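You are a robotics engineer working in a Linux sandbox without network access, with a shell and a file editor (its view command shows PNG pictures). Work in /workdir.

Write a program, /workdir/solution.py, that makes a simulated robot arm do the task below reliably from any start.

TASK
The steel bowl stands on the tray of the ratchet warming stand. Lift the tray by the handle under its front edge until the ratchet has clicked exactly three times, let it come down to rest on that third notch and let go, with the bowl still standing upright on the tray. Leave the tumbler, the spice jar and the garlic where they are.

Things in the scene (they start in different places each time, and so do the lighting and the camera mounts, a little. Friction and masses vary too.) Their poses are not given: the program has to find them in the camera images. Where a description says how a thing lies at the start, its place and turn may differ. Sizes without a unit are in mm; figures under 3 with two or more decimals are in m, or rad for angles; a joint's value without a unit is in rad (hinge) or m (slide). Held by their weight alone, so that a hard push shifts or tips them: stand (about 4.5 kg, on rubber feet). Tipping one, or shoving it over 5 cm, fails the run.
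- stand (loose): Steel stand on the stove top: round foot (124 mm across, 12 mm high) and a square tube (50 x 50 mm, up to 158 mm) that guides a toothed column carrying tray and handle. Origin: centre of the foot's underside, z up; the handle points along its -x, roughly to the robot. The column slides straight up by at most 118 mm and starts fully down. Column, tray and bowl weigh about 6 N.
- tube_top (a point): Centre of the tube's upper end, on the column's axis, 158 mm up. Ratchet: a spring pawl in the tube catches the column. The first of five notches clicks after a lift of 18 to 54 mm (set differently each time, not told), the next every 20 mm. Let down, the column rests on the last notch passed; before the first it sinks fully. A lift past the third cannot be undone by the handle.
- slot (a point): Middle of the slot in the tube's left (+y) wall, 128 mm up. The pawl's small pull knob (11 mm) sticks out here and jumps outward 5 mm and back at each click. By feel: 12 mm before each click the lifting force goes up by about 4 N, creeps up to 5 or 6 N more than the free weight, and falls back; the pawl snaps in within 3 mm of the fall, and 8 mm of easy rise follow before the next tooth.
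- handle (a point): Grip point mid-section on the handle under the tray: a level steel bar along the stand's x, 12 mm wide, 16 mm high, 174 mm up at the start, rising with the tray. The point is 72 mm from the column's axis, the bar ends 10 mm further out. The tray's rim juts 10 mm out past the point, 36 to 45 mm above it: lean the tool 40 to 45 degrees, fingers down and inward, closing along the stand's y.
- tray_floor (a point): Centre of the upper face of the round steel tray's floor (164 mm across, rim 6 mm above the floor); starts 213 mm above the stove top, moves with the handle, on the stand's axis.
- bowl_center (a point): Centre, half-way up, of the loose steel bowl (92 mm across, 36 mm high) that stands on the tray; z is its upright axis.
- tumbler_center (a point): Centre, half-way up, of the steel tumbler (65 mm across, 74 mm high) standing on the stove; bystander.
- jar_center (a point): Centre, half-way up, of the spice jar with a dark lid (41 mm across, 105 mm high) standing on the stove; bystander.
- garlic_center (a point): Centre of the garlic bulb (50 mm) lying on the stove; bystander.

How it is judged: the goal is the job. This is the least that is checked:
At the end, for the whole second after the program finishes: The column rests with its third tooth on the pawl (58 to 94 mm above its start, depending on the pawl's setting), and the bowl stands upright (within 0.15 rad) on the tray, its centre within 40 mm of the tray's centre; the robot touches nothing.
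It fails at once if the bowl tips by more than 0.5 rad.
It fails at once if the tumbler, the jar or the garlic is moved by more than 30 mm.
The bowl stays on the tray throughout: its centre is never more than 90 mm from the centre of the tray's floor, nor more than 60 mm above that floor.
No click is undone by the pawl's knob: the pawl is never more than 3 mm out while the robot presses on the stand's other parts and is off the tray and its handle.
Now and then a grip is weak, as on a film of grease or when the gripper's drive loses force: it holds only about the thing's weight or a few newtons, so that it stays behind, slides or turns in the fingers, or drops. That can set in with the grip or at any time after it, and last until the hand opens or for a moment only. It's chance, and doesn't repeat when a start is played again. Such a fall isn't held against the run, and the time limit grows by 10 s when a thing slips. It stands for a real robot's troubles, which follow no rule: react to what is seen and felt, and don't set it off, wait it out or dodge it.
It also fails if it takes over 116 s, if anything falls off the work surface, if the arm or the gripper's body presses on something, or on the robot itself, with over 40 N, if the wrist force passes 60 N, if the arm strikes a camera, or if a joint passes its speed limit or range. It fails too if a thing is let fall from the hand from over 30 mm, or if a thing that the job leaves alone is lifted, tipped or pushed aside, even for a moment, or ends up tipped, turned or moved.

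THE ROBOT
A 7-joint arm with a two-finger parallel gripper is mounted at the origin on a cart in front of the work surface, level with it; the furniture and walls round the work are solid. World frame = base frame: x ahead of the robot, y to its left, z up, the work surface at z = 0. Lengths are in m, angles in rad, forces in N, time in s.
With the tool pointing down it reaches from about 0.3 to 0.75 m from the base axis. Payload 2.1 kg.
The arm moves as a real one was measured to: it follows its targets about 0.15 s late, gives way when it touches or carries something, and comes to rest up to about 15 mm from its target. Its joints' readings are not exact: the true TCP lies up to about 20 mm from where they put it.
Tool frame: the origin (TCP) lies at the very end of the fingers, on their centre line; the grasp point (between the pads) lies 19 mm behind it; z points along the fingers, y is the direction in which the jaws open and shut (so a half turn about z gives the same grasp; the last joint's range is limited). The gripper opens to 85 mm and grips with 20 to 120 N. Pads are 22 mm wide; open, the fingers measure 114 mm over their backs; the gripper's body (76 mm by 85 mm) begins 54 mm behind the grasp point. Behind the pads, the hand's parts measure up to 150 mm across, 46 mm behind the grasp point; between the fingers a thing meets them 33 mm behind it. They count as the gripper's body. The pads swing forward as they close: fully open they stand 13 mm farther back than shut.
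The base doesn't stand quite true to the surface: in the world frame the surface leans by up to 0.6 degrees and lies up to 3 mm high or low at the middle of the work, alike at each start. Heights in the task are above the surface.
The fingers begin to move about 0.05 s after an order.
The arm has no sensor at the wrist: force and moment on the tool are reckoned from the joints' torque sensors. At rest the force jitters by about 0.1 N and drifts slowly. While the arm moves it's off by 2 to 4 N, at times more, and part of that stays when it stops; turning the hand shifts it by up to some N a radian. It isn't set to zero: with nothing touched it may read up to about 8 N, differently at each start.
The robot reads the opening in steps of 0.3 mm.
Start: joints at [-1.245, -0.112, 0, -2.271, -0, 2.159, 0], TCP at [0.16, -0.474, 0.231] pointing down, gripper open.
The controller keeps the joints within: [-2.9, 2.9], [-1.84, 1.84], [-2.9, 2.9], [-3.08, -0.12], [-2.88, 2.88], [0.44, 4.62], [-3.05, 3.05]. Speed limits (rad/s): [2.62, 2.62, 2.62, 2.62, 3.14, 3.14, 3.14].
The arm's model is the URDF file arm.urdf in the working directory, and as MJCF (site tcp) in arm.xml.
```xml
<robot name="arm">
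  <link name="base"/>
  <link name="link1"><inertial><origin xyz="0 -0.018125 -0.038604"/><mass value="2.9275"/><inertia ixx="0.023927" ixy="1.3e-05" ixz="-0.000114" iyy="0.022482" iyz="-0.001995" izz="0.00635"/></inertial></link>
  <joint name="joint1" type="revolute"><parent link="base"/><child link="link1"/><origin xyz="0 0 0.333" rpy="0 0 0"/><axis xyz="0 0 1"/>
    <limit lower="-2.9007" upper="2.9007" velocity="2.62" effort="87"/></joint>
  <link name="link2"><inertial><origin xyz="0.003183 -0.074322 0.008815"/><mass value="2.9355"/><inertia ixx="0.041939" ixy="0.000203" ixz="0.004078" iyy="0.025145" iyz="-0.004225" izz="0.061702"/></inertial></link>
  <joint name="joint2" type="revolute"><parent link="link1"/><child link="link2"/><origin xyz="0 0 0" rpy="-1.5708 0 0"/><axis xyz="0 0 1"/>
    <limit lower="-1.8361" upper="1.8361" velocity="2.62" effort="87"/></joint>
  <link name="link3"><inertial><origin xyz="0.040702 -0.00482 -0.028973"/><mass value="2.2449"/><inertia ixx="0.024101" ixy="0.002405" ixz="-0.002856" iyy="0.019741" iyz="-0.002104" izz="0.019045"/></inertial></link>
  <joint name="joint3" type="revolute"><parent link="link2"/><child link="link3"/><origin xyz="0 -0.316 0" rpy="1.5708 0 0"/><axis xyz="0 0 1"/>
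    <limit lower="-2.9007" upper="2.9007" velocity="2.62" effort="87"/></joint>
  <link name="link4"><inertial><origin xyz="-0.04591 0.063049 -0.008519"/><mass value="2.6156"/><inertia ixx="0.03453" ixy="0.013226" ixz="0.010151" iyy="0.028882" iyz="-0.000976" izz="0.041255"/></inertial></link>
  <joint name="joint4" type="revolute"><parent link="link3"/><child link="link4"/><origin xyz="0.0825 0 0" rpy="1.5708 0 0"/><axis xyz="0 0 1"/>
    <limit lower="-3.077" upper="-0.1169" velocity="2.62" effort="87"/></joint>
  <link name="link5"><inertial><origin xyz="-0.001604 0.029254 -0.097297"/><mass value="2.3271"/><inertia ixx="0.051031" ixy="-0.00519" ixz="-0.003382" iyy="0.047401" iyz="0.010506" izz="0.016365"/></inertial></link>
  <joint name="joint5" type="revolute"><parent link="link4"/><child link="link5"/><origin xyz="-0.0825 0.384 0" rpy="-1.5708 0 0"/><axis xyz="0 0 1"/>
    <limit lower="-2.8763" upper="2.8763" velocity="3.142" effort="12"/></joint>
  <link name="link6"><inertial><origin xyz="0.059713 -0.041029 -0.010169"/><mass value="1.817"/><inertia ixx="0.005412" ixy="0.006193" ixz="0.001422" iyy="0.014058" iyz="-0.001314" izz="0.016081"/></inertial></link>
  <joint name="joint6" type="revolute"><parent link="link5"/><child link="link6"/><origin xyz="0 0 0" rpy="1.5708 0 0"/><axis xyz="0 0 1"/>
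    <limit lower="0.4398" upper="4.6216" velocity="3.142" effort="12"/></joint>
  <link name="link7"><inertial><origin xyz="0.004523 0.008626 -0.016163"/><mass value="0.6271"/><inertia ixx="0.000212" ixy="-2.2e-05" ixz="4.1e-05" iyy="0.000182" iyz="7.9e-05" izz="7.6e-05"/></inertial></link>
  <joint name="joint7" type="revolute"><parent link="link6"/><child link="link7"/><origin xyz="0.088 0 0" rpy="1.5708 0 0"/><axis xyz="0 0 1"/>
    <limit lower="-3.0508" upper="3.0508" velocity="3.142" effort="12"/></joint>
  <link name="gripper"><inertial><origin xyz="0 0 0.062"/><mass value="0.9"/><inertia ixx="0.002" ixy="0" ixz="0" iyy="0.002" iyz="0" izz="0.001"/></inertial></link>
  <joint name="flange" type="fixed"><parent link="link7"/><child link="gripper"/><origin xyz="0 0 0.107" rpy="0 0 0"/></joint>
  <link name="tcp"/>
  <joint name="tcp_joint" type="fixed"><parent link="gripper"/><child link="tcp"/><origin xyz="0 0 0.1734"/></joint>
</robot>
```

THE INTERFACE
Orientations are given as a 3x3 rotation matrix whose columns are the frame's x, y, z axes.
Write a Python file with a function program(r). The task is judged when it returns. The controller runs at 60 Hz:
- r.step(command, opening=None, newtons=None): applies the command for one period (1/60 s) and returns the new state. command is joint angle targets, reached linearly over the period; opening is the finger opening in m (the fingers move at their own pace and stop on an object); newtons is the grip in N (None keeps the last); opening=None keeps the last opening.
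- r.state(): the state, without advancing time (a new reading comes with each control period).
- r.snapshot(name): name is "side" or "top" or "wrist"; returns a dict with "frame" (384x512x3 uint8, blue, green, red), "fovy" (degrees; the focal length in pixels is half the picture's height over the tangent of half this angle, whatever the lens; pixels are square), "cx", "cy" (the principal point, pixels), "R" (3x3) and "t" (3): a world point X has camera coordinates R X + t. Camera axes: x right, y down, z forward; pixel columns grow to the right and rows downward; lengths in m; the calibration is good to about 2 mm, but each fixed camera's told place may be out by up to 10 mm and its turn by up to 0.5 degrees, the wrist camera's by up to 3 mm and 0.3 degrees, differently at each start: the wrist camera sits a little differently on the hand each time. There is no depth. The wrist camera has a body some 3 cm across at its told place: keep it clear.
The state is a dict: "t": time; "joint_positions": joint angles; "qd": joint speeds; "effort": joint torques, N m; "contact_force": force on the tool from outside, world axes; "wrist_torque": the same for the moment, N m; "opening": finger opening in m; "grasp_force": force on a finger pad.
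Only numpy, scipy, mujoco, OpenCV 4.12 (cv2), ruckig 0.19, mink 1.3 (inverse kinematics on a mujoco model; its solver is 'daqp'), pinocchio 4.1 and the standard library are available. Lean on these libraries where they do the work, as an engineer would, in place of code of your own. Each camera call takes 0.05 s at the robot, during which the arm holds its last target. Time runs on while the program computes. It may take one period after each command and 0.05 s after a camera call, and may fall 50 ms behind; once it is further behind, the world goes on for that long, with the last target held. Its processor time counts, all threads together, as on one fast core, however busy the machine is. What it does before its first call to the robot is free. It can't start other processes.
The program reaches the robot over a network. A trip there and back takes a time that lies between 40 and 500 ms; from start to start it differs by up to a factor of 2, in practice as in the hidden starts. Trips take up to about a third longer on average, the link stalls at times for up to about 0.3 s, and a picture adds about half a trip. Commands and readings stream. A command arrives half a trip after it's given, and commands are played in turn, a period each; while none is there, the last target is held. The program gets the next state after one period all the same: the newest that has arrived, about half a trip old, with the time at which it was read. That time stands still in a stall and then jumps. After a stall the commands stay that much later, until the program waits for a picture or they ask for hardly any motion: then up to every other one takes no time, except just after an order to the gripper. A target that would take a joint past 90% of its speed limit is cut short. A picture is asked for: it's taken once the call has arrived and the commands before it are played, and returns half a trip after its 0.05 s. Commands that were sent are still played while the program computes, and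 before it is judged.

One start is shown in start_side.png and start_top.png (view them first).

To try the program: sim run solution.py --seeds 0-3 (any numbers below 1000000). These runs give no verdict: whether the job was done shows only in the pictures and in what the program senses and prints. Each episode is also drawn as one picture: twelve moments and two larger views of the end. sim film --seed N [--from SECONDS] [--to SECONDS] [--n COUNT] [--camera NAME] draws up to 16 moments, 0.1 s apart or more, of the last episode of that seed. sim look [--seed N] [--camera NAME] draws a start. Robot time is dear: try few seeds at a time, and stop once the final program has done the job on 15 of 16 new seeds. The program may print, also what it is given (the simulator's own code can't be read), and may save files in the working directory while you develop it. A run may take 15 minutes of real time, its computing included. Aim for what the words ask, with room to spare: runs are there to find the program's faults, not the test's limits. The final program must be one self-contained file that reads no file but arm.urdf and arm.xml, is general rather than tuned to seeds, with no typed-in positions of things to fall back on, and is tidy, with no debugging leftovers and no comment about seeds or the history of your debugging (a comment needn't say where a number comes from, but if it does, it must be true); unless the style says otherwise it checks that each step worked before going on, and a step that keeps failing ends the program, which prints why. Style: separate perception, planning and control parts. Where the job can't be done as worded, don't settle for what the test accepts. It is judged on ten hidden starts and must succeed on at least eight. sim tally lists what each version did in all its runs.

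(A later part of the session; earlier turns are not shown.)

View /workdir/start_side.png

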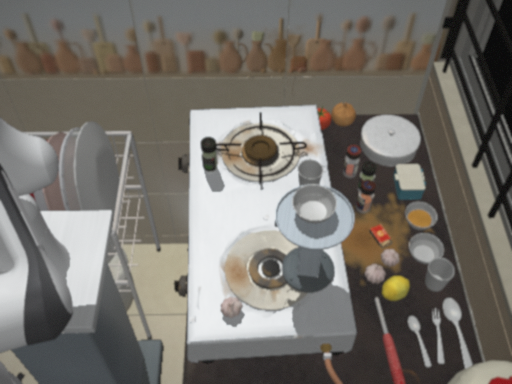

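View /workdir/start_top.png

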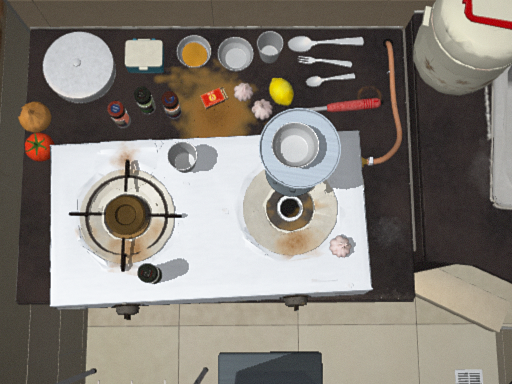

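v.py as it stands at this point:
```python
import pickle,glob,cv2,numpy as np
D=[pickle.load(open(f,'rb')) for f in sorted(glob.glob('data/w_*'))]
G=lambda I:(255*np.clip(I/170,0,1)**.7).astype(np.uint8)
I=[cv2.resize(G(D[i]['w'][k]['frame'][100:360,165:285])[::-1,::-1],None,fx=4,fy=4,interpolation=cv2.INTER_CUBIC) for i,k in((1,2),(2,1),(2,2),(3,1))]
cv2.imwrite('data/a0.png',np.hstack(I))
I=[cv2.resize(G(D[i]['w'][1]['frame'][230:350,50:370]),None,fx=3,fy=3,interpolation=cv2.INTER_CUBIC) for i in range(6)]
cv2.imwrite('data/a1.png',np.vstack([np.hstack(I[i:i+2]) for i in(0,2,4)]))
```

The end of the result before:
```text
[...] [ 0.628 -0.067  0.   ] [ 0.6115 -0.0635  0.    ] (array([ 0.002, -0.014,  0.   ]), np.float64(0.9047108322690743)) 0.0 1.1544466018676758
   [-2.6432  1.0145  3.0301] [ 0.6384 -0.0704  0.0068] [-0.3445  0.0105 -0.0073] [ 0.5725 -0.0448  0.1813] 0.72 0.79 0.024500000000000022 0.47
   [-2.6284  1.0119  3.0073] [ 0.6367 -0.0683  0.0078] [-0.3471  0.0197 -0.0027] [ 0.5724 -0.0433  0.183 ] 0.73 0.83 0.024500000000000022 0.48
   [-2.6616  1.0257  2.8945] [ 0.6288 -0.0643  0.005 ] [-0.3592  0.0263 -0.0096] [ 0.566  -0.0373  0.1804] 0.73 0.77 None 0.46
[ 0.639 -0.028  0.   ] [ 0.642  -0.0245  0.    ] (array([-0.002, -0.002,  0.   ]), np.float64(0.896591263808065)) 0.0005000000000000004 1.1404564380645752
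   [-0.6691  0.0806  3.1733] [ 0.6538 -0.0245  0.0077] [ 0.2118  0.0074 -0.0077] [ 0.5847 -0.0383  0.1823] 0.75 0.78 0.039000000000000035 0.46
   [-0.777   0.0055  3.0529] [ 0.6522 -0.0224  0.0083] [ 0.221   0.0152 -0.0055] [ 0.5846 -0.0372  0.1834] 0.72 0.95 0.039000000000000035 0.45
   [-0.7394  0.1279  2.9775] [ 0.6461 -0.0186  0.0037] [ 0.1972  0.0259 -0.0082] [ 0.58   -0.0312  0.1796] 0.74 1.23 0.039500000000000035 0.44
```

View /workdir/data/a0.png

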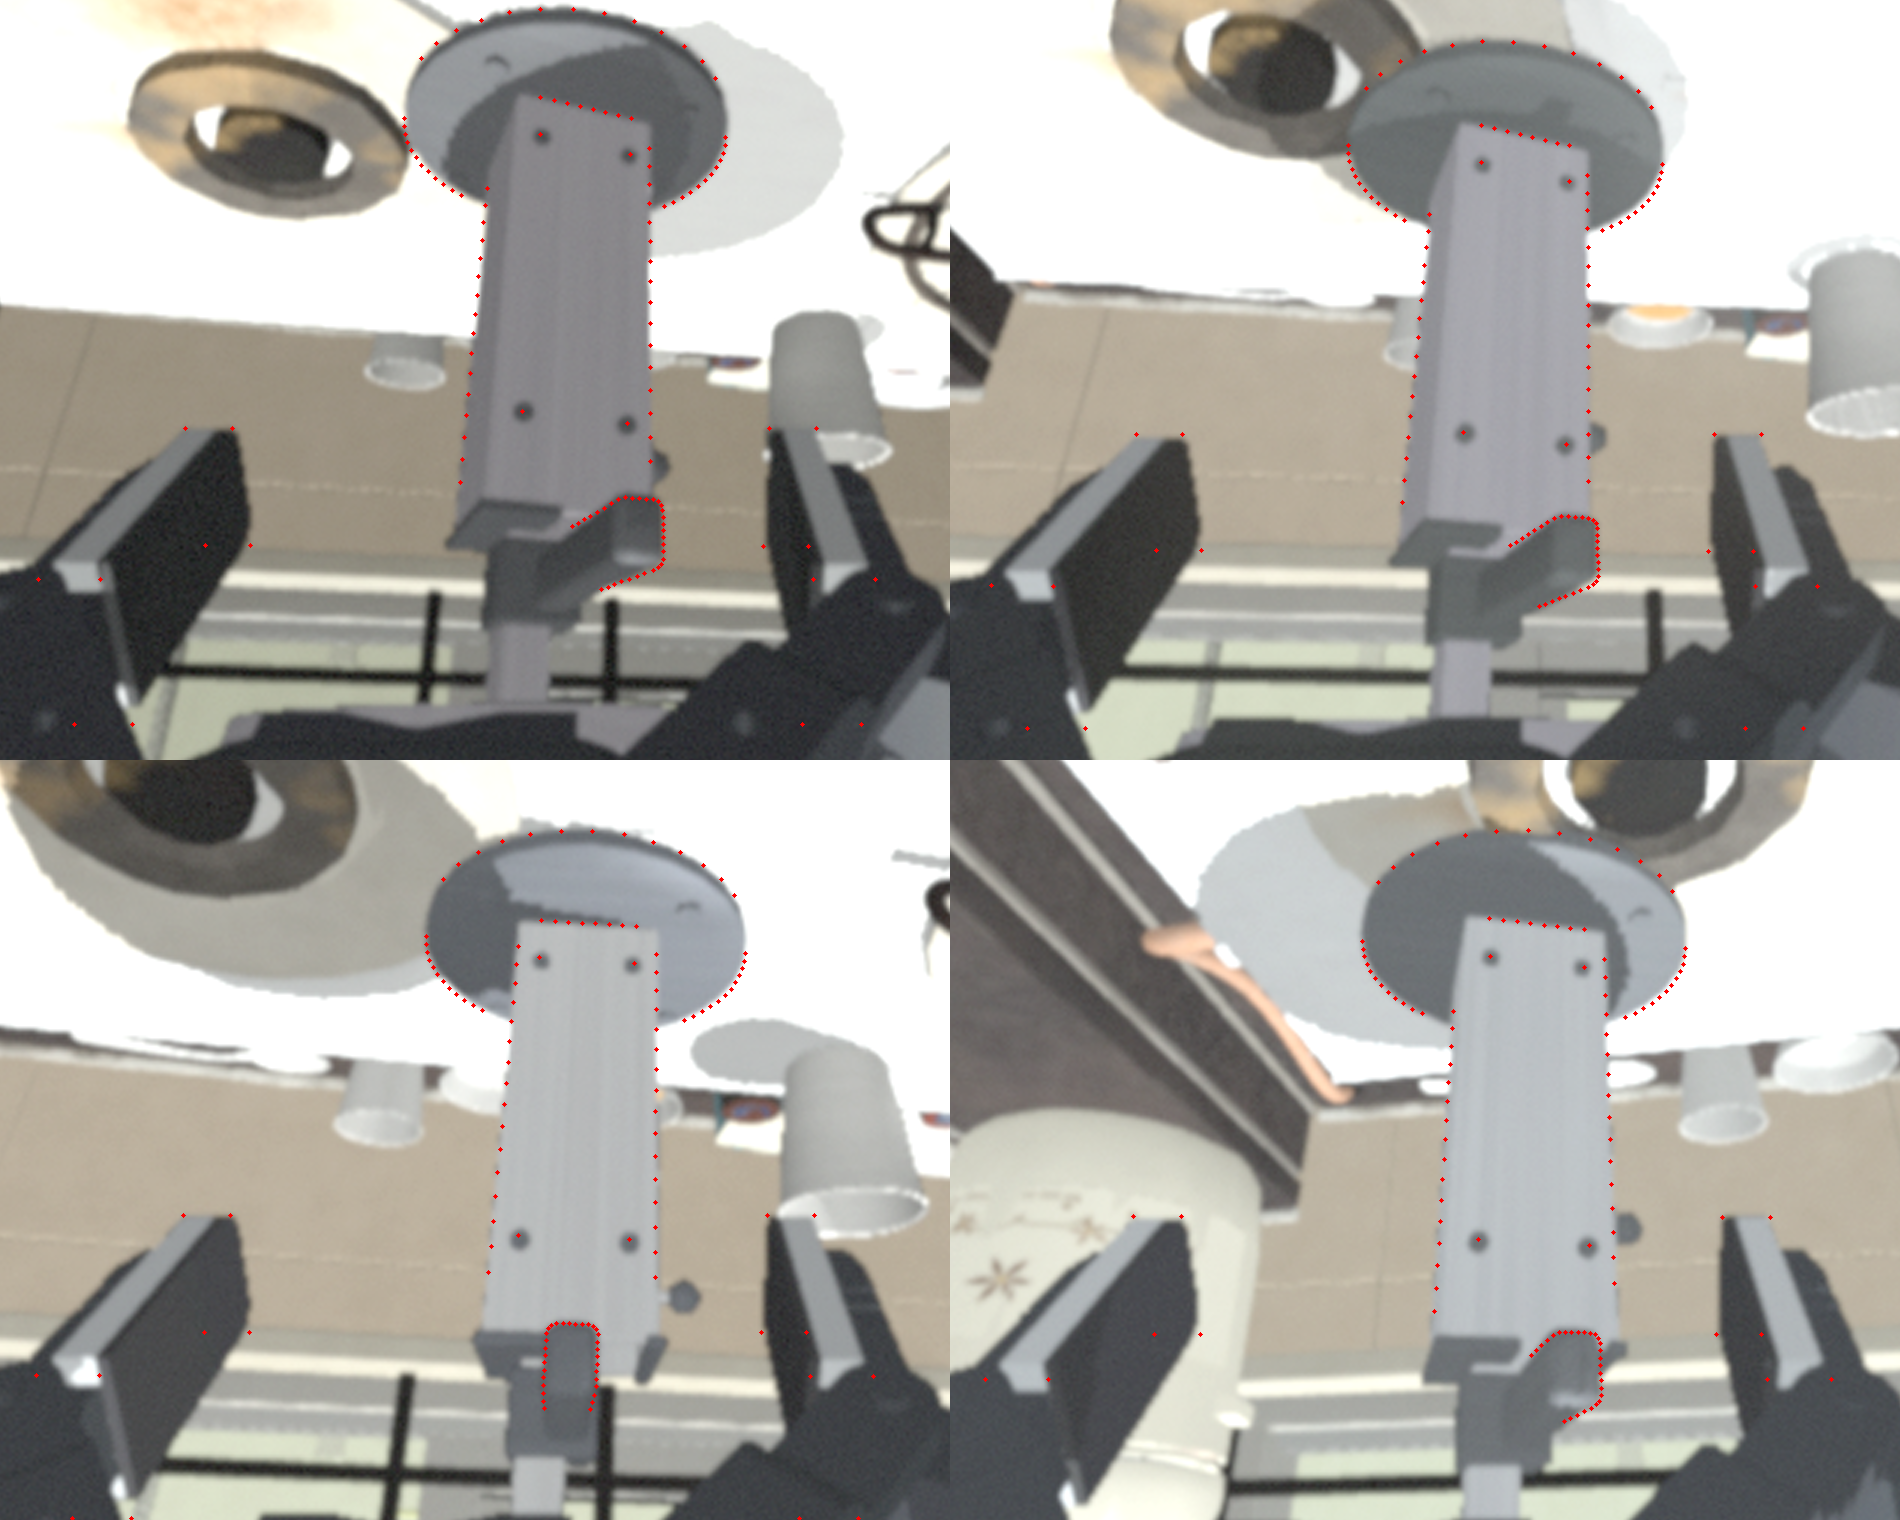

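```bash
cd /workdir; cat > p2.py <<'E'
# --------------------------------------------------------------------------------------------------
# Planning
# --------------------------------------------------------------------------------------------------

LEAN = np.radians(44)
GRIP_RADIUS = 0.075      # a little outside the handle's grip point, for room under the rim
STANDOFF = 0.060
JOINT_MARGIN = 0.07
UP = np.array([0.0, 0.0, 1.0])
# Outer points of fingers, gripper body and wrist camera, in the tool frame.
HAND_HULL = np.r_[grid([-0.011, 0.011], [-0.057, 0, 0.057], [-0.013]),
                  grid([-0.038, 0.038], [-0.075, 0, 0.075], [-0.070, -0.170]),
                  [[-0.100, -0.022, -0.130]]]


def leaned_hand(stand, radius, height, lean):
    """The hand facing the stand's axis, its grasp point as given and its camera underneath."""
    c, s = np.cos(lean), np.sin(lean)
    R = stand.R @ np.array([[c, 0, s], [0, -1, 0], [s, 0, -c]])
    return Pose(stand.to_world([-radius, 0, height]) + GRASP_DEPTH * R[:, 2], R)


def survey_pose(stand):
    return leaned_hand(stand, 0.160, 0.210, np.radians(38))


def grip_pose(stand, lift, back=0.0):
    return leaned_hand(stand, GRIP_RADIUS + back, HANDLE_Z + lift, LEAN)


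class Kinematics:
    def __init__(self):
        model = mujoco.MjModel.from_xml_path("arm.xml")
        self.low, self.high = model.jnt_range.T
        self._model, self._data = model, mujoco.MjData(model)
        self._configuration = mink.Configuration(model)
        self._task = mink.FrameTask("tcp", "site", position_cost=1.0, orientation_cost=0.3,
                                    lm_damping=0.5)
        self._limits = [mink.ConfigurationLimit(model, min_distance_from_limits=JOINT_MARGIN)]

    def forward(self, q):
        self._data.qpos[:] = q
        mujoco.mj_kinematics(self._model, self._data)
        tcp = self._data.site("tcp")
        return Pose(tcp.xpos.copy(), tcp.xmat.reshape(3, 3).copy())

    def inverse(self, pose, q, iterations):
        self._configuration.update(q)
        self._task.set_target(
            mink.SE3.from_rotation_and_translation(mink.SO3.from_matrix(pose.R), pose.p))
        for _ in range(iterations):
            step = mink.solve_ik(self._configuration, [self._task], 1.0, "daqp", damping=1e-4,
                                 limits=self._limits)
            self._configuration.integrate_inplace(step, 1.0)
            if np.abs(step).max() < 1e-3:
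                break
        return self._configuration.q.copy()

    def reaches(self, q, pose):
        shift, turn = self.forward(q).offset_to(pose)
        return np.linalg.norm(shift) < 0.001 and np.linalg.norm(turn) < 0.01


def transit_is_clear(kinematics, start, goal, stand):
    """Whether a straight joint move keeps the hand off the stand and above the bystanders."""
    for q in np.linspace(start, goal, 20)[1:]:
        hull = kinematics.forward(q).to_world(HAND_HULL)
        local = stand.to_local(hull)
        if hull[:, 2].min() < 0.135 or np.hypot(*local[:, :2].T).min() < TRAY_RADIUS + 0.025:
            return False
    return True


def choose_posture(kinematics, q_now, pose, stand):
    """Joints for `pose` from which approach, lift and retreat all stay clear of the limits."""
    stations = [(0.0, STANDOFF), (0.0, 0.03), (0.0, 0.0), (0.035, 0.0), (0.07, 0.0), (0.11, 0.0),
                (0.08, 0.03), (0.08, STANDOFF)]
    route = [pose] + [grip_pose(stand, lift, back) for lift, back in stations]
    bearing = np.arctan2(pose.p[1], pose.p[0])
    guesses = [q_now] + [np.array([bearing - 0.8 * elbow, -0.4, elbow, -2.8, wrist, 3.3, -wrist])
                         for elbow in (-1.0, 0.0, 1.0) for wrist in (-2.3, -1.1, 0.0, 1.1, 2.3)]
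    options = []
    for q in guesses:
        path = []
        for waypoint in route:
            q = kinematics.inverse(waypoint, q, 30)
            if not kinematics.reaches(q, waypoint):
                break
            path.append(q)
        else:
            path = np.array(path)
            margin = min((path - kinematics.low).min(), (kinematics.high - path).min())
            travel = np.linalg.norm(np.diff(path, axis=0), axis=1).sum()
            low_elbow = max(0.0, np.abs(path[:, 1]).max() - 0.9)
            cost = (travel + 5 * max(0.0, 0.2 - margin) + 3 * low_elbow
                    + 0.15 * np.linalg.norm(path[0] - q_now))
            options.append((cost, path[0]))
    for _, q in sorted(options, key=lambda option: option[0]):
        if transit_is_clear(kinematics, q_now, q, stand):
            return q
    raise StepFailed("no arm posture reaches the handle by a clear path")


E
cat > p3.py <<'E'
class Arm:
    def __init__(self, robot, kinematics):
        self._robot, self._kinematics = robot, kinematics
        self.state = robot.state()
        self.q = np.array(self.state["joint_positions"])
        self._trim = np.zeros(7)
        self._trips = []

    @property
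    def hand(self):
        return self._kinematics.forward(self.state["joint_positions"])

    @property
    def target(self):
        return self._kinematics.forward(self.q)

    def picture(self, camera):
        asked = self.state["t"]
        snapshot = self._robot.snapshot(camera)
        self.state = self._robot.state()
        self._trips.append((self.state["t"] - asked - 0.05) / 1.5)
        return Picture(snapshot)

    def _step(self, **gripper):
        command = np.clip(self.q + self._trim, self._kinematics.low + 0.02, self._kinematics.high - 0.02)
        self.state = self._robot.step(command, **gripper)

    def hold(self, seconds):
        for _ in range(round(seconds / DT)):
            self._step()

    def settle(self):
        self.hold(np.median(self._trips) + 0.1)
        for _ in range(15):
            before = self.state
            self.hold(0.12)
            moved = np.abs(self.state["joint_positions"] - before["joint_positions"]).max()
            if self.state["t"] - before["t"] > 0.08 and moved < 0.001 and abs(self.state["opening"] - before["opening"]) < 0.0005:
                return

    def move_joints(self, goal):
        start = self.q
        distance = np.abs(goal - start).max()
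        for share in progress(distance, 1.0, 1.5):
            self.q = start + share * (goal - start)
            self._step()
        self.settle()

    def move_straight(self, goal, speed, until=lambda: False):
        start = self.target
        shift, turn = start.offset_to(goal)
        for share in progress(max(np.linalg.norm(shift), 0.2 * np.linalg.norm(turn)), speed, 0.2):
            self.q = self._kinematics.inverse(start.moved(share * shift, share * turn), self.q, 2)
            self._step()
            if until():
                return True
        return False

    def trim(self):
        error = self.q - self.state["joint_positions"]
        for _ in range(20):
            self._trim = np.clip(self._trim + error / 20, -0.05, 0.05)
            self._step()
        self.settle()

    def fingers(self, opening, newtons=None):
        self._step(opening=opening, newtons=newtons)


def progress(distance, speed, acceleration):
    """The share of a jerk-limited rest-to-rest move that is done after each control period."""
    distance = max(distance, 1e-6)
    move, trajectory = ruckig.InputParameter(1), ruckig.Trajectory(1)
    move.current_position, move.target_position = [0.0], [distance]
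    move.max_velocity, move.max_acceleration = [speed], [acceleration]
    move.max_jerk = [8 * acceleration]
    ruckig.Ruckig(1).calculate(move, trajectory)
    for t in np.arange(DT, trajectory.duration + DT, DT):
        yield trajectory.at_time(min(t, trajectory.duration))[0][0] / distance

def program(r):
    np.set_printoptions(suppress=True,linewidth=150,precision=4)
    k=Kinematics();arm=Arm(r,k)
    top,side=arm.picture('top'),arm.picture('side');a,b=find_tray(top,side)
    stand=upright((a+b)/2,np.arctan2(a[1],a[0]))
    def look(stand,l=0):
        w=arm.picture('wrist');h=arm.hand;o=find_camera_offset(w,h,arm.state['opening']);w.origin=w.origin+h.R@o
        s=find_stand(w,stand,l);print('%.1f'%arm.state['t'],arm.q,'off',o,'err',*h.offset_to(grip_pose(s,l)),find_first_notch(w,s),arm.state['contact_force']);return s,w
    arm.move_joints(choose_posture(k,arm.q,survey_pose(stand),stand))
    stand,w=look(stand)
    arm.move_joints(choose_posture(k,arm.q,grip_pose(stand,0,STANDOFF),stand))
    stand,w=look(stand);h1=find_first_notch(w,stand)
    arm.move_straight(grip_pose(stand,0,.015),.04);arm.settle();arm.trim()
    stand,w=look(stand)
    arm.move_straight(grip_pose(stand,0),.03);arm.settle();print(arm.hand.offset_to(arm.target));arm.trim()
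    stand,w=look(stand)
    arm.fingers(0,60);arm.hold(.3);arm.settle();print(arm.state)
    z0=arm.hand.p[2];arm.picture('wrist');print(find_lift(arm.picture('side'),b))
    r.mark(h1=h1,z0=z0,stand=tuple(stand))
    arm.move_straight(arm.target.moved(UP*.13),.008,lambda:arm.hand.p[2]-z0>h1+.042);arm.settle()
    arm.picture('wrist');print('top',arm.hand.p[2]-z0,find_lift(arm.picture('side'),b))
    arm.move_straight(arm.target.moved(UP*(z0+h1+.04-.014-arm.target.p[2])),.01);arm.settle()
    print('down',arm.hand.p[2]-z0,find_lift(arm.picture('side'),b))
    arm.fingers(.085);arm.hold(.3);arm.settle()
    arm.move_straight(arm.target.moved(-.06*stand.R[:,0]),.05);arm.settle()
    l=find_lift(arm.picture('side'),b);print('end',l,h1+.04,find_bowl(arm.picture('top'),a,l));look(stand,l)
E
cat > wrap.py <<'E'

_program=program
def program(r):
    import pickle
    class W:
        S=[];P=[];M=[]
        def state(s): return r.state()
        def step(s,c,**k):
            o=r.step(c,**k);s.S.append(dict(o,cmd=np.array(c),grip=k.get('opening')));return o
        def snapshot(s,n):
            p=r.snapshot(n);st=r.state();s.P.append(dict(p,name=n,q=st['joint_positions'],time=st['t'],opening=st['opening']));return p
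        def mark(s,**k): s.M.append(dict(k,i=len(s.S)))
    w=W()
    try: _program(w)
    finally:
        f='data/r_%d.pkl'%(int(abs(w.P[0]['t'][0])*1e8)%100000);print(f)
        pickle.dump(dict(S=w.S,P=w.P,M=w.M),open(f,'wb'))
E
cat p1.py p2.py p3.py wrap.py > dev.py; sim run dev.py --seeds 0,1,5; python3 -c "import matplotlib"
```

```text
seed 0: ran (42.68 s, 2.33 s of it while the program computed)
  peaks (forces smoothed over 0.04 s; joint_speed as a share of its limit): {'wrist_N': 18.09, 'joint_speed': 0.39}
  printed:
    4.6 [-0.109  -0.3297  0.0057 -2.9691  0.0014  3.3026  0.0019] off [-0.0027  0.001   0.003 ] err [ 0.1094  0.0013 -0.02  ] [-0.0419 -0.1053 -0.2303] 0.02400000000000002 [-2.2007  1.6507 -7.1968]
    8.8 [ 0.5039 -0.1256 -0.6157 -2.5825 -1.921   2.9013  2.0527] off [-0.0027  0.001   0.003 ] err [ 0.0557 -0.0262 -0.0063] [ 0.0171 -0.0023  0.016 ] 0.025000000000000022 [-2.2924  2.3258 -6.9936]
    12.8 [ 0.4787  0.0447 -0.6602 -2.416  -2.0238  3.0681  2.1535] off [-0.0027  0.001   0.003 ] err [ 0.0099 -0.0041 -0.0011] [-0.0131 -0.      0.0229] 0.025500000000000023 [-1.4568  2.0274 -7.5695]
    (array([0.001 , 0.0008, 0.0003]), array([ 0.0004, -0.0013,  0.0007]))
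    15.8 [ 0.4659  0.0825 -0.6555 -2.3705 -2.0845  3.0968  2.1977] off [-0.0027  0.001   0.0029] err [-0.001   0.0007 -0.0002] [ 0.0094 -0.0049 -0.0395] 0.02400000000000002 [-2.8211  0.5966 -6.3955]
    {'t': 17.2917, 'joint_positions': array([ 0.4701,  0.0816, -0.661 , -2.3702, -2.0849,  3.1016,  2.2081]), 'qd': array([ 0.0018, -0.0016, -0.0005, -0.0004,  0.0011, -0.0011, -0.0004]), 'effort': array([ -1.5357, -26.8837,  -2.1166,  22.8987,   0.6822,   0.9393,   0.4209]), 'contact_force': array([-5.2445,  3.1487, -2.242 ]), 'wrist_torque': array([ 0.2988,  1.9882, -0.3728]), 'grasp_force': 58.25729012489319, 'opening': 0.011193000000000002}
    -0.0015
    top 0.0714204901433923 0.068
    down 0.060403567075929726 0.057499999999999996
    end 0.057499999999999996 0.06500000000000003 (array([ 0.002, -0.014,  0.   ]), np.float64(0.840912631925662))
    40.9 [ 0.4655 -0.3045 -0.6243 -2.6609 -1.6386  2.8998  1.6384] off [-0.0026  0.001   0.0029] err [ 0.0522 -0.0282  0.0047] [-0.0151  0.0044 -0.0323] 0.02250000000000002 [ 0.1636  2.3278 -7.5838]
    data/r_88938.pkl
seed 1: stopped at 50.27 s: the program stopped with an error, or used up its computing time (50.27 s, 1.82 s of it while the program computed)
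  peaks (forces smoothed over 0.04 s; joint_speed as a share of its limit): {'wrist_N': 18.06, 'joint_speed': 0.38}
  printed:
    Traceback (most recent call last):
      File "/workdir/dev.py", line 539, in program
        try: _program(w)
             ~~~~~~~~^^^
      File "/workdir/dev.py", line 525, in program
        l=find_lift(arm.picture('side'),b);print('end',l,h1+.04,find_bowl(arm.picture('top'),a,l));look(stand,l)
                                                                                                   ~~~~^^^^^^^^^
      File "/workdir/dev.py", line 507, in look
        s=find_stand(w,stand,l);print('%.1f'%arm.state['t'],arm.q,'off',o,'err',*h.offset_to(grip_pose(s,l)),find_first_notch(w,s),arm.state['contact_force']);return s,w
                                                                                             ~~~~~~~~~^^^^^
      File "/workdir/dev.py", line 344, in grip_pose
        return leaned_hand(stand, GRIP_RADIUS + back, HANDLE_Z + lift, LEAN)
      File "/workdir/dev.py", line 335, in leaned_hand
        R = stand.R @ np.array([[c, 0, s], [0, -1, 0], [s, 0, -c]])
            ^^^^^^^
    AttributeError: 'NoneType' object has no attribute 'R'
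    5.5 [ 0.0531 -0.3785 -0.0932 -3.007  -0.3013  3.2954  0.1835] off [-0.0022 -0.002   0.0023] err [ 0.1101 -0.007  -0.0213] [ 0.0305 -0.1198  0.2561] 0.050500000000000045 [-0.6247  0.4292 -0.0084]
    10.6 [-0.5164 -0.1638  0.558  -2.6301  1.9322  2.8546 -2.1094] off [-0.0022 -0.002   0.0024] err [ 0.057   0.0136 -0.0028] [-0.0191  0.0069 -0.0167] 0.051000000000000045 [-2.7651 -0.0654  0.3708]
    15.0 [-0.502  -0.017   0.5986 -2.4861  1.93    2.9983 -2.1015] off [-0.0022 -0.002   0.0024] err [ 0.0129  0.0025 -0.0003] [ 0.0063 -0.0099 -0.0119] 0.050000000000000044 [-2.3181  1.9947  0.0476]
    (array([ 0.0005, -0.0004,  0.0004]), array([ 0.0002, -0.0017, -0.0017]))
    18.8 [-0.4984  0.0239  0.6017 -2.4395  1.979   3.023  -2.1496] off [-0.0022 -0.002   0.0024] err [-0.0003 -0.0004 -0.0002] [ 0.0017  0.0003 -0.0045] 0.050000000000000044 [-3.4914  0.8341  1.2998]
    {'t': 20.325, 'joint_positions': array([-0.4961,  0.0232,  0.6043, -2.4394,  1.9805,  3.0286, -2.1521]), 'qd': array([-0.0002,  0.0001,  0.001 , -0.0011, -0.0007, -0.0003,  0.0018]), 'effort': array([ -1.0063, -23.9058,   0.2956,  20.9946,  -0.8906,   1.7079,  -0.3985]), 'contact_force': array([-3.6462,  0.4275,  1.1984]), 'wrist_torque': array([-0.0331,  0.7749,  0.3154]), 'grasp_force': 59.01897132396698, 'opening': 0.011193000000000002}
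    0.0
    top 0.09875698660031543 0.0945
    down 0.08724964348703865 0.0835
    end 0.087 0.09100000000000005 (array([-0.01 ,  0.004,  0.   ]), np.float64(0.8686762148421213))
    data/r_38486.pkl
seed 5: stopped at 1.37 s: the program stopped with an error, or used up its computing time (1.37 s)
  peaks (forces smoothed over 0.04 s; joint_speed as a share of its limit): {'wrist_N': 0.04, 'joint_speed': 0.0}
  printed:
    Traceback (most recent call last):
      File "/workdir/dev.py", line 539, in program
        try: _program(w)
             ~~~~~~~~^^^
      File "/workdir/dev.py", line 508, in program
        arm.move_joints(choose_posture(k,arm.q,survey_pose(stand),stand))
                        ~~~~~~~~~~~~~~^^^^^^^^^^^^^^^^^^^^^^^^^^^^^^^^^^
      File "/workdir/dev.py", line 417, in choose_posture
        raise StepFailed("no arm posture reaches the handle by a clear path")
    program.StepFailed: no arm posture reaches the handle by a clear path
    data/r_82059.pkl
seed 0 drawn, picture: /workdir/pics/film_15_0.png
seed 1 drawn, picture: /workdir/pics/film_15_1.png
3 run
Traceback (most recent call last):
  File "<string>", line 1, in <module>
    import matplotlib
ModuleNotFoundError: No module named 'matplotlib'
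```

```bash
cd /workdir; cat p1.py p2.py > lib.py; cat > pl.py <<'E'
import sys,pickle
from lib import *
k=Kinematics()
def plot(x,Y,title,w=900,h=330):
    im=np.full((h,w,3),255,np.uint8);Y=np.array(Y);x=np.array(x);a,b,c,d=x.min(),x.max(),Y.min(),Y.max()
    fx=lambda v:(40+(v-a)/(b-a)*(w-50));fy=lambda v:(h-20-(v-c)/(d-c)*(h-40))
    for lo,hi,ax in((a,b,0),(c,d,1)):
        st=min(s for s in(.5,1,2,5,10,20,50,100) if (hi-lo)/s<14)
        for v in np.arange(np.ceil(lo/st)*st,hi,st):
            p,q=((int(fx(v)),h-5),(int(fx(v)),0)) if ax==0 else((0,int(fy(v))),(w,int(fy(v))))
            cv2.line(im,p,q,(220,)*3);cv2.putText(im,'%g'%v,p,0,.4,0)
    for y,col in zip(Y,((0,0,255),(0,160,0),(255,0,0),(0,0,0))): cv2.polylines(im,[np.c_[fx(x),fy(y)].astype(np.int32)],0,col)
    cv2.putText(im,title,(50,14),0,.5,0);return im
cols=[]
for f in sys.argv[1:]:
    d=pickle.load(open(f'data/r_{f}.pkl','rb'));S=d['S'];i=[j for j,s in enumerate(S) if s['grip']==0][0];h=k.forward(S[i]['joint_positions']);S=S[i-120:]
    R=upright([0,0,0],np.arctan2(h.R[1,2],h.R[0,2])).R
    t=np.array([s['t'] for s in S]);P=(np.array([k.forward(s['joint_positions']).p for s in S])-h.p)@R*1e3;C=(np.array([k.forward(s['cmd']).p for s in S])-h.p)@R*1e3
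    F=np.array([s['contact_force'] for s in S])@R;F-=F[120]
    cols.append(np.vstack([plot(t,F.T,f+' F xyz=rgb vs t'),plot(P[:,2],F.T,'F vs z'),plot(t,[P[:,0]*5,P[:,1]*5,P[:,2],C[:,2]],'5x 5y z cmdz')]))
cv2.imwrite('data/a0.png',np.hstack(cols))
E
python3 pl.py 88938 38486; python3 -c "
import pickle,cv2,numpy as np
cv2.imwrite('data/a1.png',np.vstack([np.hstack([p['frame'] for p in pickle.load(open(f'data/r_{f}.pkl','rb'))['P'] if p['name']=='wrist'][3:7]) for f in (88938,38486)]))"
```

View /workdir/data/a0.png

View /workdir/data/a1.png

View /workdir/pics/film_15_0.png

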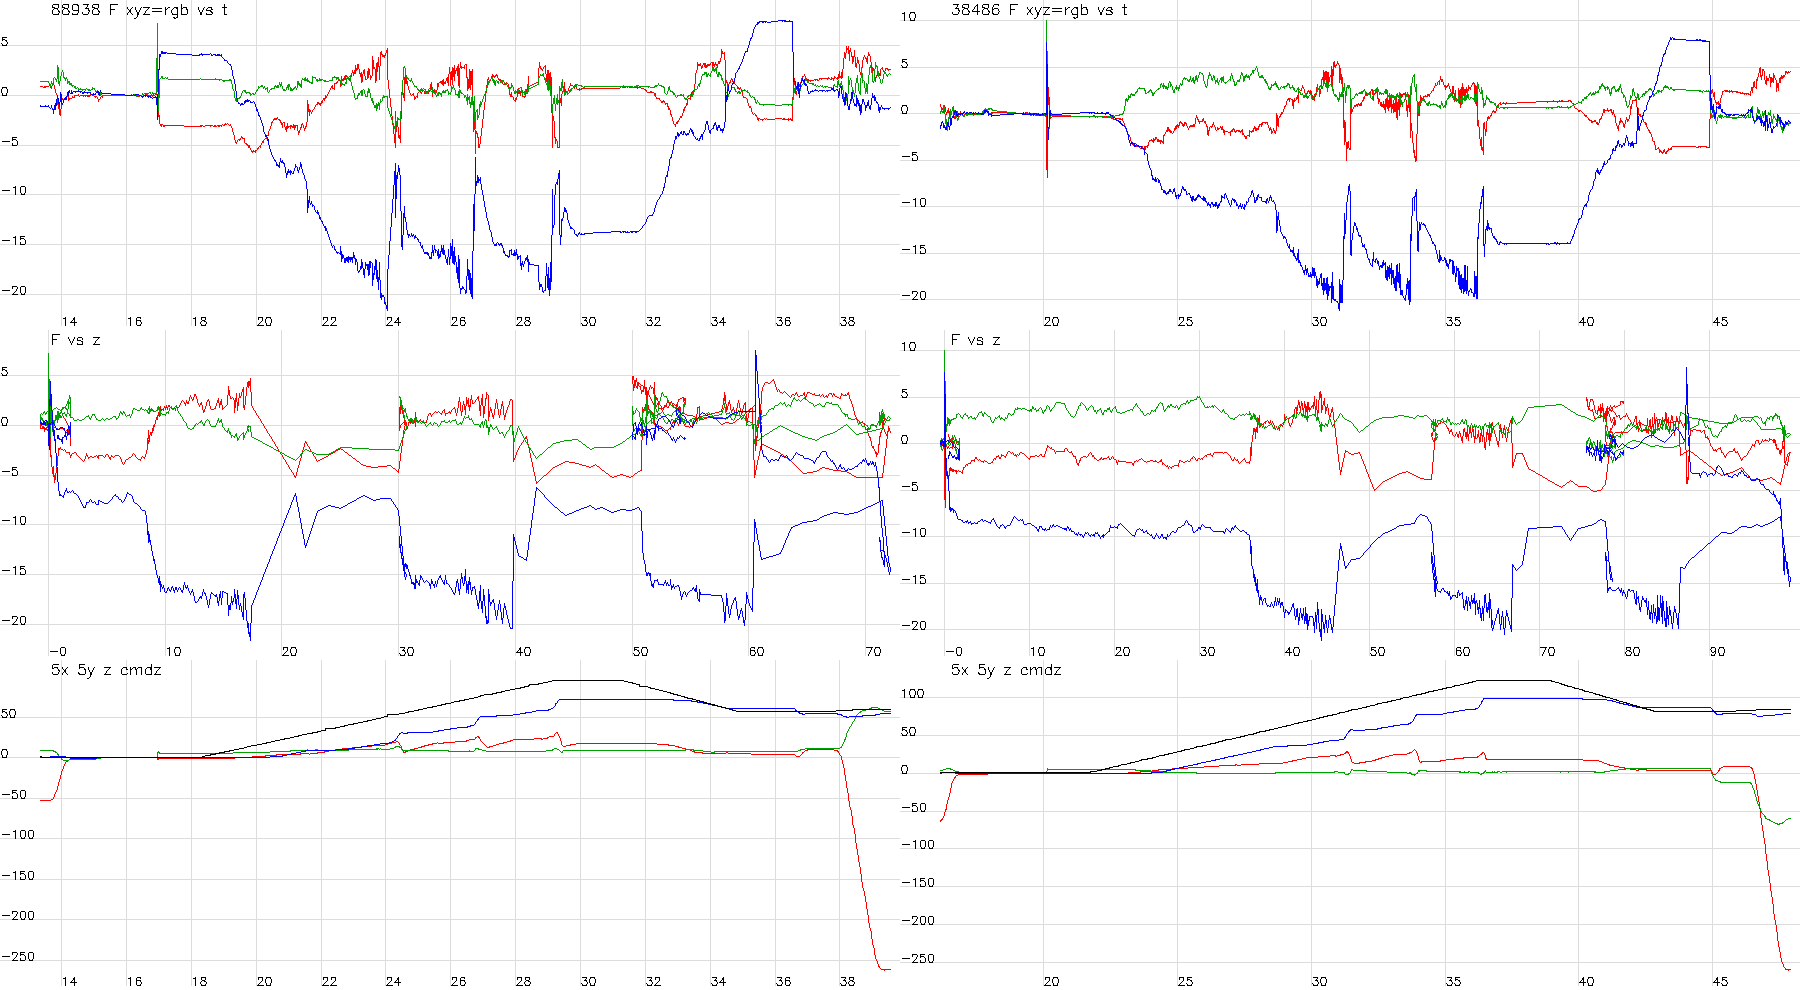

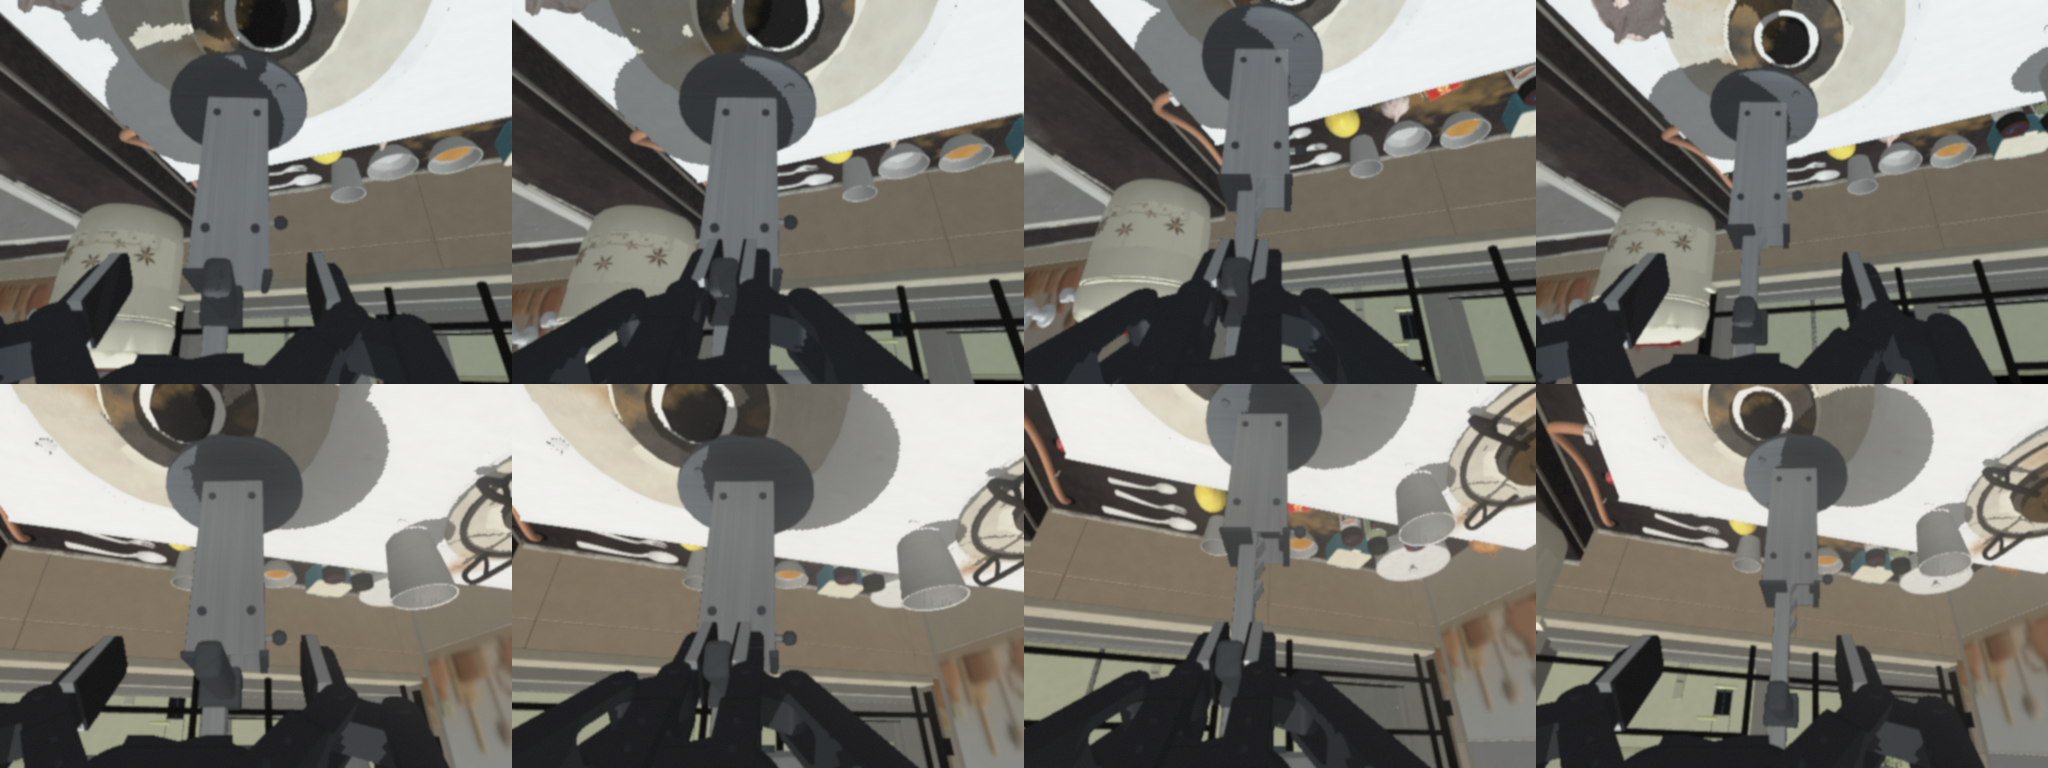

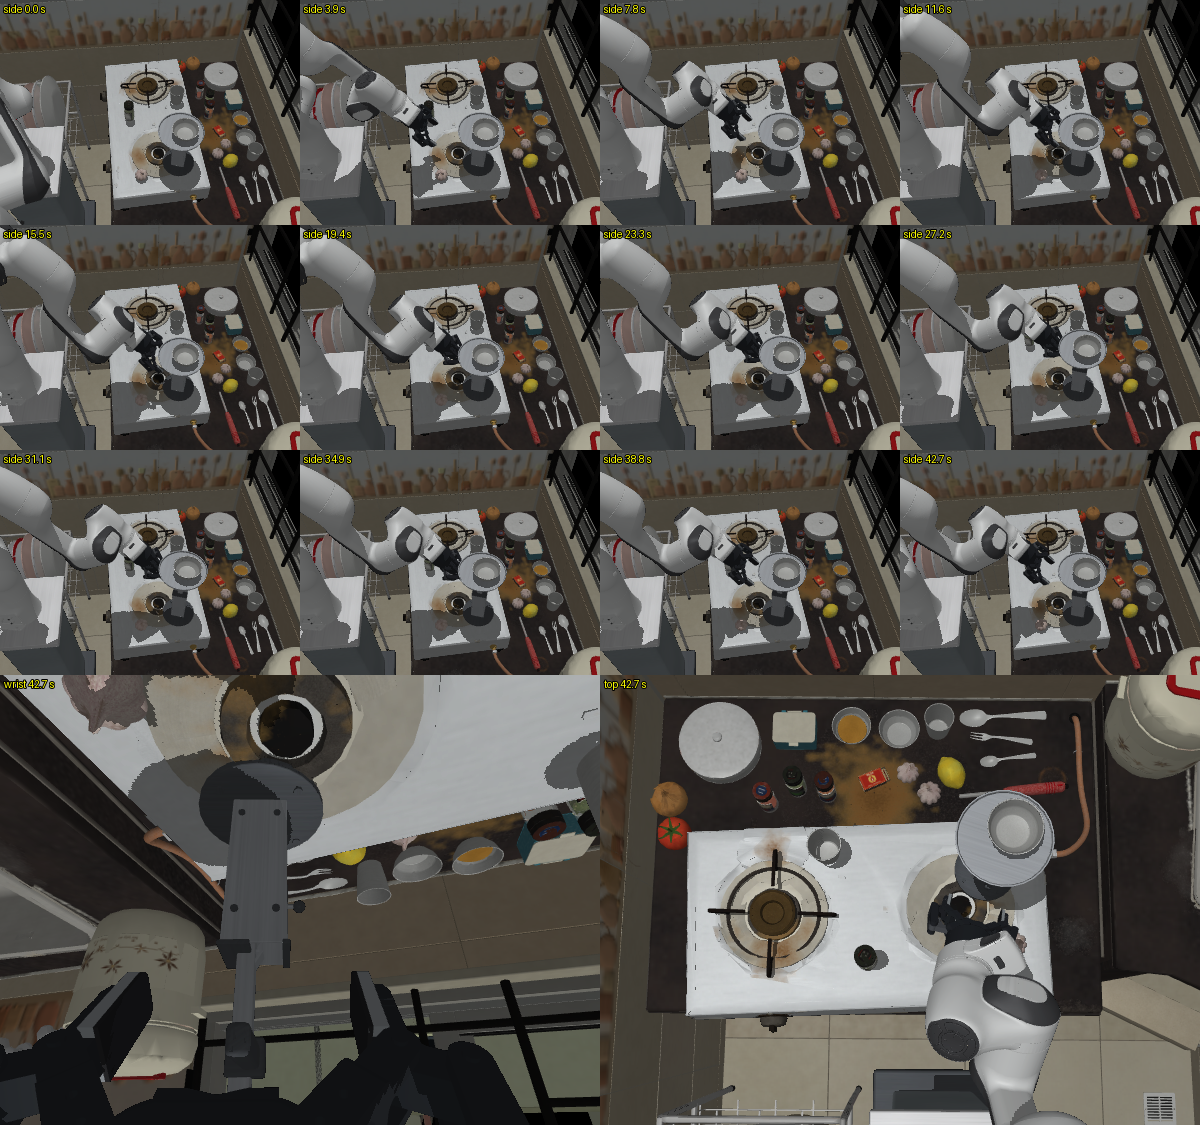

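```bash
cd /workdir; python3 - <<'E'
s=open('pl.py').read()
s=s.replace("    cols.append","    A=np.degrees([h.offset_to(k.forward(s['joint_positions']))[1] for s in S])@R;T=np.array([s['wrist_torque'] for s in S])@R;T-=T[120];e=max(j for j,s in enumerate(S) if s['opening']<.02)\n    cols.append").replace("plot(t,[P[:,0]*5,P[:,1]*5,P[:,2],C[:,2]],'5x 5y z cmdz')","plot(t[:e],[P[:e,0],A[:e,1],T[:e,1],C[:e,0]],'x pitch Ty cmdx')")
open('pl.py','w').write(s)
E
python3 pl.py 88938 38486
cat > t4.py <<'E'
from lib import *
import lib,pickle,time
np.set_printoptions(suppress=True,linewidth=150,precision=4)
k=Kinematics()
for f,l in((88938,(.069,.059)),(38486,(.095,.087))):
    P=pickle.load(open(f'data/r_{f}.pkl','rb'))['P'];a,b=find_tray(Picture(P[0]),Picture(P[1]));g=upright(a,0)
    for p,L in zip([p for p in P if p['name']=='wrist'],(0,0,0,0,0)+l):
        w=Picture(p);sc=find_screws(w,g);s=find_stand(w,g,L)
        print(sc and sc[1].ravel().round(),sc and sample(dark_spots(w)[0],sc[1]),s and (s.p,Rotation.from_matrix(s.R).as_euler('zyx')))
        g=s or g
q0=np.array([-1.245,-0.112,0,-2.271,0,2.159,0])
o=lib.transit_is_clear
def tc(k,a,b,s):
    H=[k.forward(q).to_world(HAND_HULL) for q in np.linspace(a,b,20)];print(b,np.min(H,axis=(0,1))[2],np.hypot(*s.to_local(np.concatenate(H))[:,:2].T).min());return o(k,a,b,s)
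lib.transit_is_clear=tc
s=upright([.502,.102,0],.2);choose_posture(k,q0,survey_pose(s),s)
E
python3 t4.py
```

View /workdir/data/a0.png

```text
[234. 181. 261. 184. 230. 263. 262. 265.] [0.0473 0.048  0.0544 0.0524] (array([ 0.6379, -0.0689,  0.0116]), array([-0.3504,  0.0184, -0.004 ]))
[221. 150. 254. 150. 211. 248. 251. 249.] [0.0529 0.0549 0.0526 0.049 ] (array([ 0.6297, -0.0661,  0.0022]), array([-0.3212,  0.0351,  0.0207]))
[217. 121. 255. 121. 207. 232.] [0.0511 0.0508 0.0381] (array([ 0.6253, -0.0667,  0.0024]), array([-0.2981,  0.0347,  0.0065]))
[217. 111. 257. 112. 203. 226. 254. 226.] [0.0488 0.0488 0.0351 0.0363] (array([ 0.624 , -0.0672,  0.0026]), array([-0.3376,  0.0296,  0.0174]))
[214. 112. 253. 112. 202. 225. 252. 226.] [0.0495 0.0495 0.0351 0.0367] (array([ 0.6242, -0.0674,  0.0021]), array([-0.2816,  0.0326,  0.0097]))
[219.  59. 253.  59. 211. 145. 253. 145.] [0.0517 0.0518 0.0481 0.0481] (array([ 0.6304, -0.0671,  0.0043]), array([-0.3291,  0.0233,  0.0147]))
[211. 113. 242. 113. 204. 196. 241. 196.] [0.0527 0.0528 0.0548 0.0563] (array([ 0.6294, -0.066 ,  0.0038]), array([-0.2872,  0.0326,  0.0164]))
[223. 184. 249. 180. 216. 265. 247. 262.] [0.0352 0.0356 0.0447 0.0419] (array([0.6279, 0.0368, 0.0104]), array([ 0.337 ,  0.0032, -0.0047]))
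[212. 150. 206. 250. 245. 249.] [0.0392 0.0392 0.0357] (array([0.6187, 0.0238, 0.003 ]), array([ 0.311 ,  0.0314, -0.0317]))
[213. 124. 201. 234. 248. 235.] [0.0351 0.0297 0.0275] (array([0.6183, 0.0227, 0.0041]), array([ 0.3006,  0.0228, -0.0263]))
[212. 111. 200. 228. 250. 228.] [0.0344 0.0265 0.0256] (array([0.6177, 0.0225, 0.0041]), array([ 0.296 ,  0.0233, -0.0247]))
[250. 112. 181. 250. 240. 250.] [0.0356 0.0294 0.0366] None
[221.  40. 168. 103. 212. 117.] [0.0364 0.0339 0.0287] None
[219.  61. 202. 153. 237. 171.] [0.0103 0.0223 0.0372] None
[-0.0553 -0.5556 -0.0283 -2.859  -2.4523  3.3926  2.2365] 0.19849945749591355 0.07870183075842853
[ 0.4544 -0.5552  0.031  -2.8588  2.4534  3.3926 -2.2356] 0.1984994645180764 0.06713114139133698
[-0.103  -0.5626 -0.0176 -2.8817 -2.3447  3.4033  2.1027] 0.19849982316147985 0.08351106136262064
[ 0.5025 -0.5622  0.0202 -2.8817  2.345   3.4032 -2.1007] 0.19849982566893495 0.06387320202148833
[-0.1286 -0.5665 -0.0091 -2.8937 -2.2912  3.41    2.0375] 0.19849833135180056 0.08556617560601605
[ 0.527  -0.5659  0.0121 -2.8932  2.2938  3.4097 -2.0383] 0.19849837210834 0.06292844952033519
[-0.3228 -0.5966  0.1064 -2.9647 -1.9914  3.4832  1.6995] 0.19849843105055365 0.09393763932181658
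[ 0.7223 -0.5958 -0.1038 -2.9645  1.9919  3.483  -1.6977] 0.19849845174150446 0.05382508971986348
[-0.3297 -0.5977  0.1117 -2.9665 -1.9837  3.4864  1.6916] 0.19849740406731456 0.0940965385171759
[ 0.7289 -0.5969 -0.1089 -2.9663  1.9845  3.486  -1.6902] 0.19849744833167324 0.05371756972430325
Traceback (most recent call last):
  File "/workdir/t4.py", line 16, in <module>
    s=upright([.502,.102,0],.2);choose_posture(k,q0,survey_pose(s),s)
                                ~~~~~~~~~~~~~~^^^^^^^^^^^^^^^^^^^^^^^
  File "/workdir/lib.py", line 417, in choose_posture
    raise StepFailed("no arm posture reaches the handle by a clear path")
lib.StepFailed: no arm posture reaches the handle by a clear path
```

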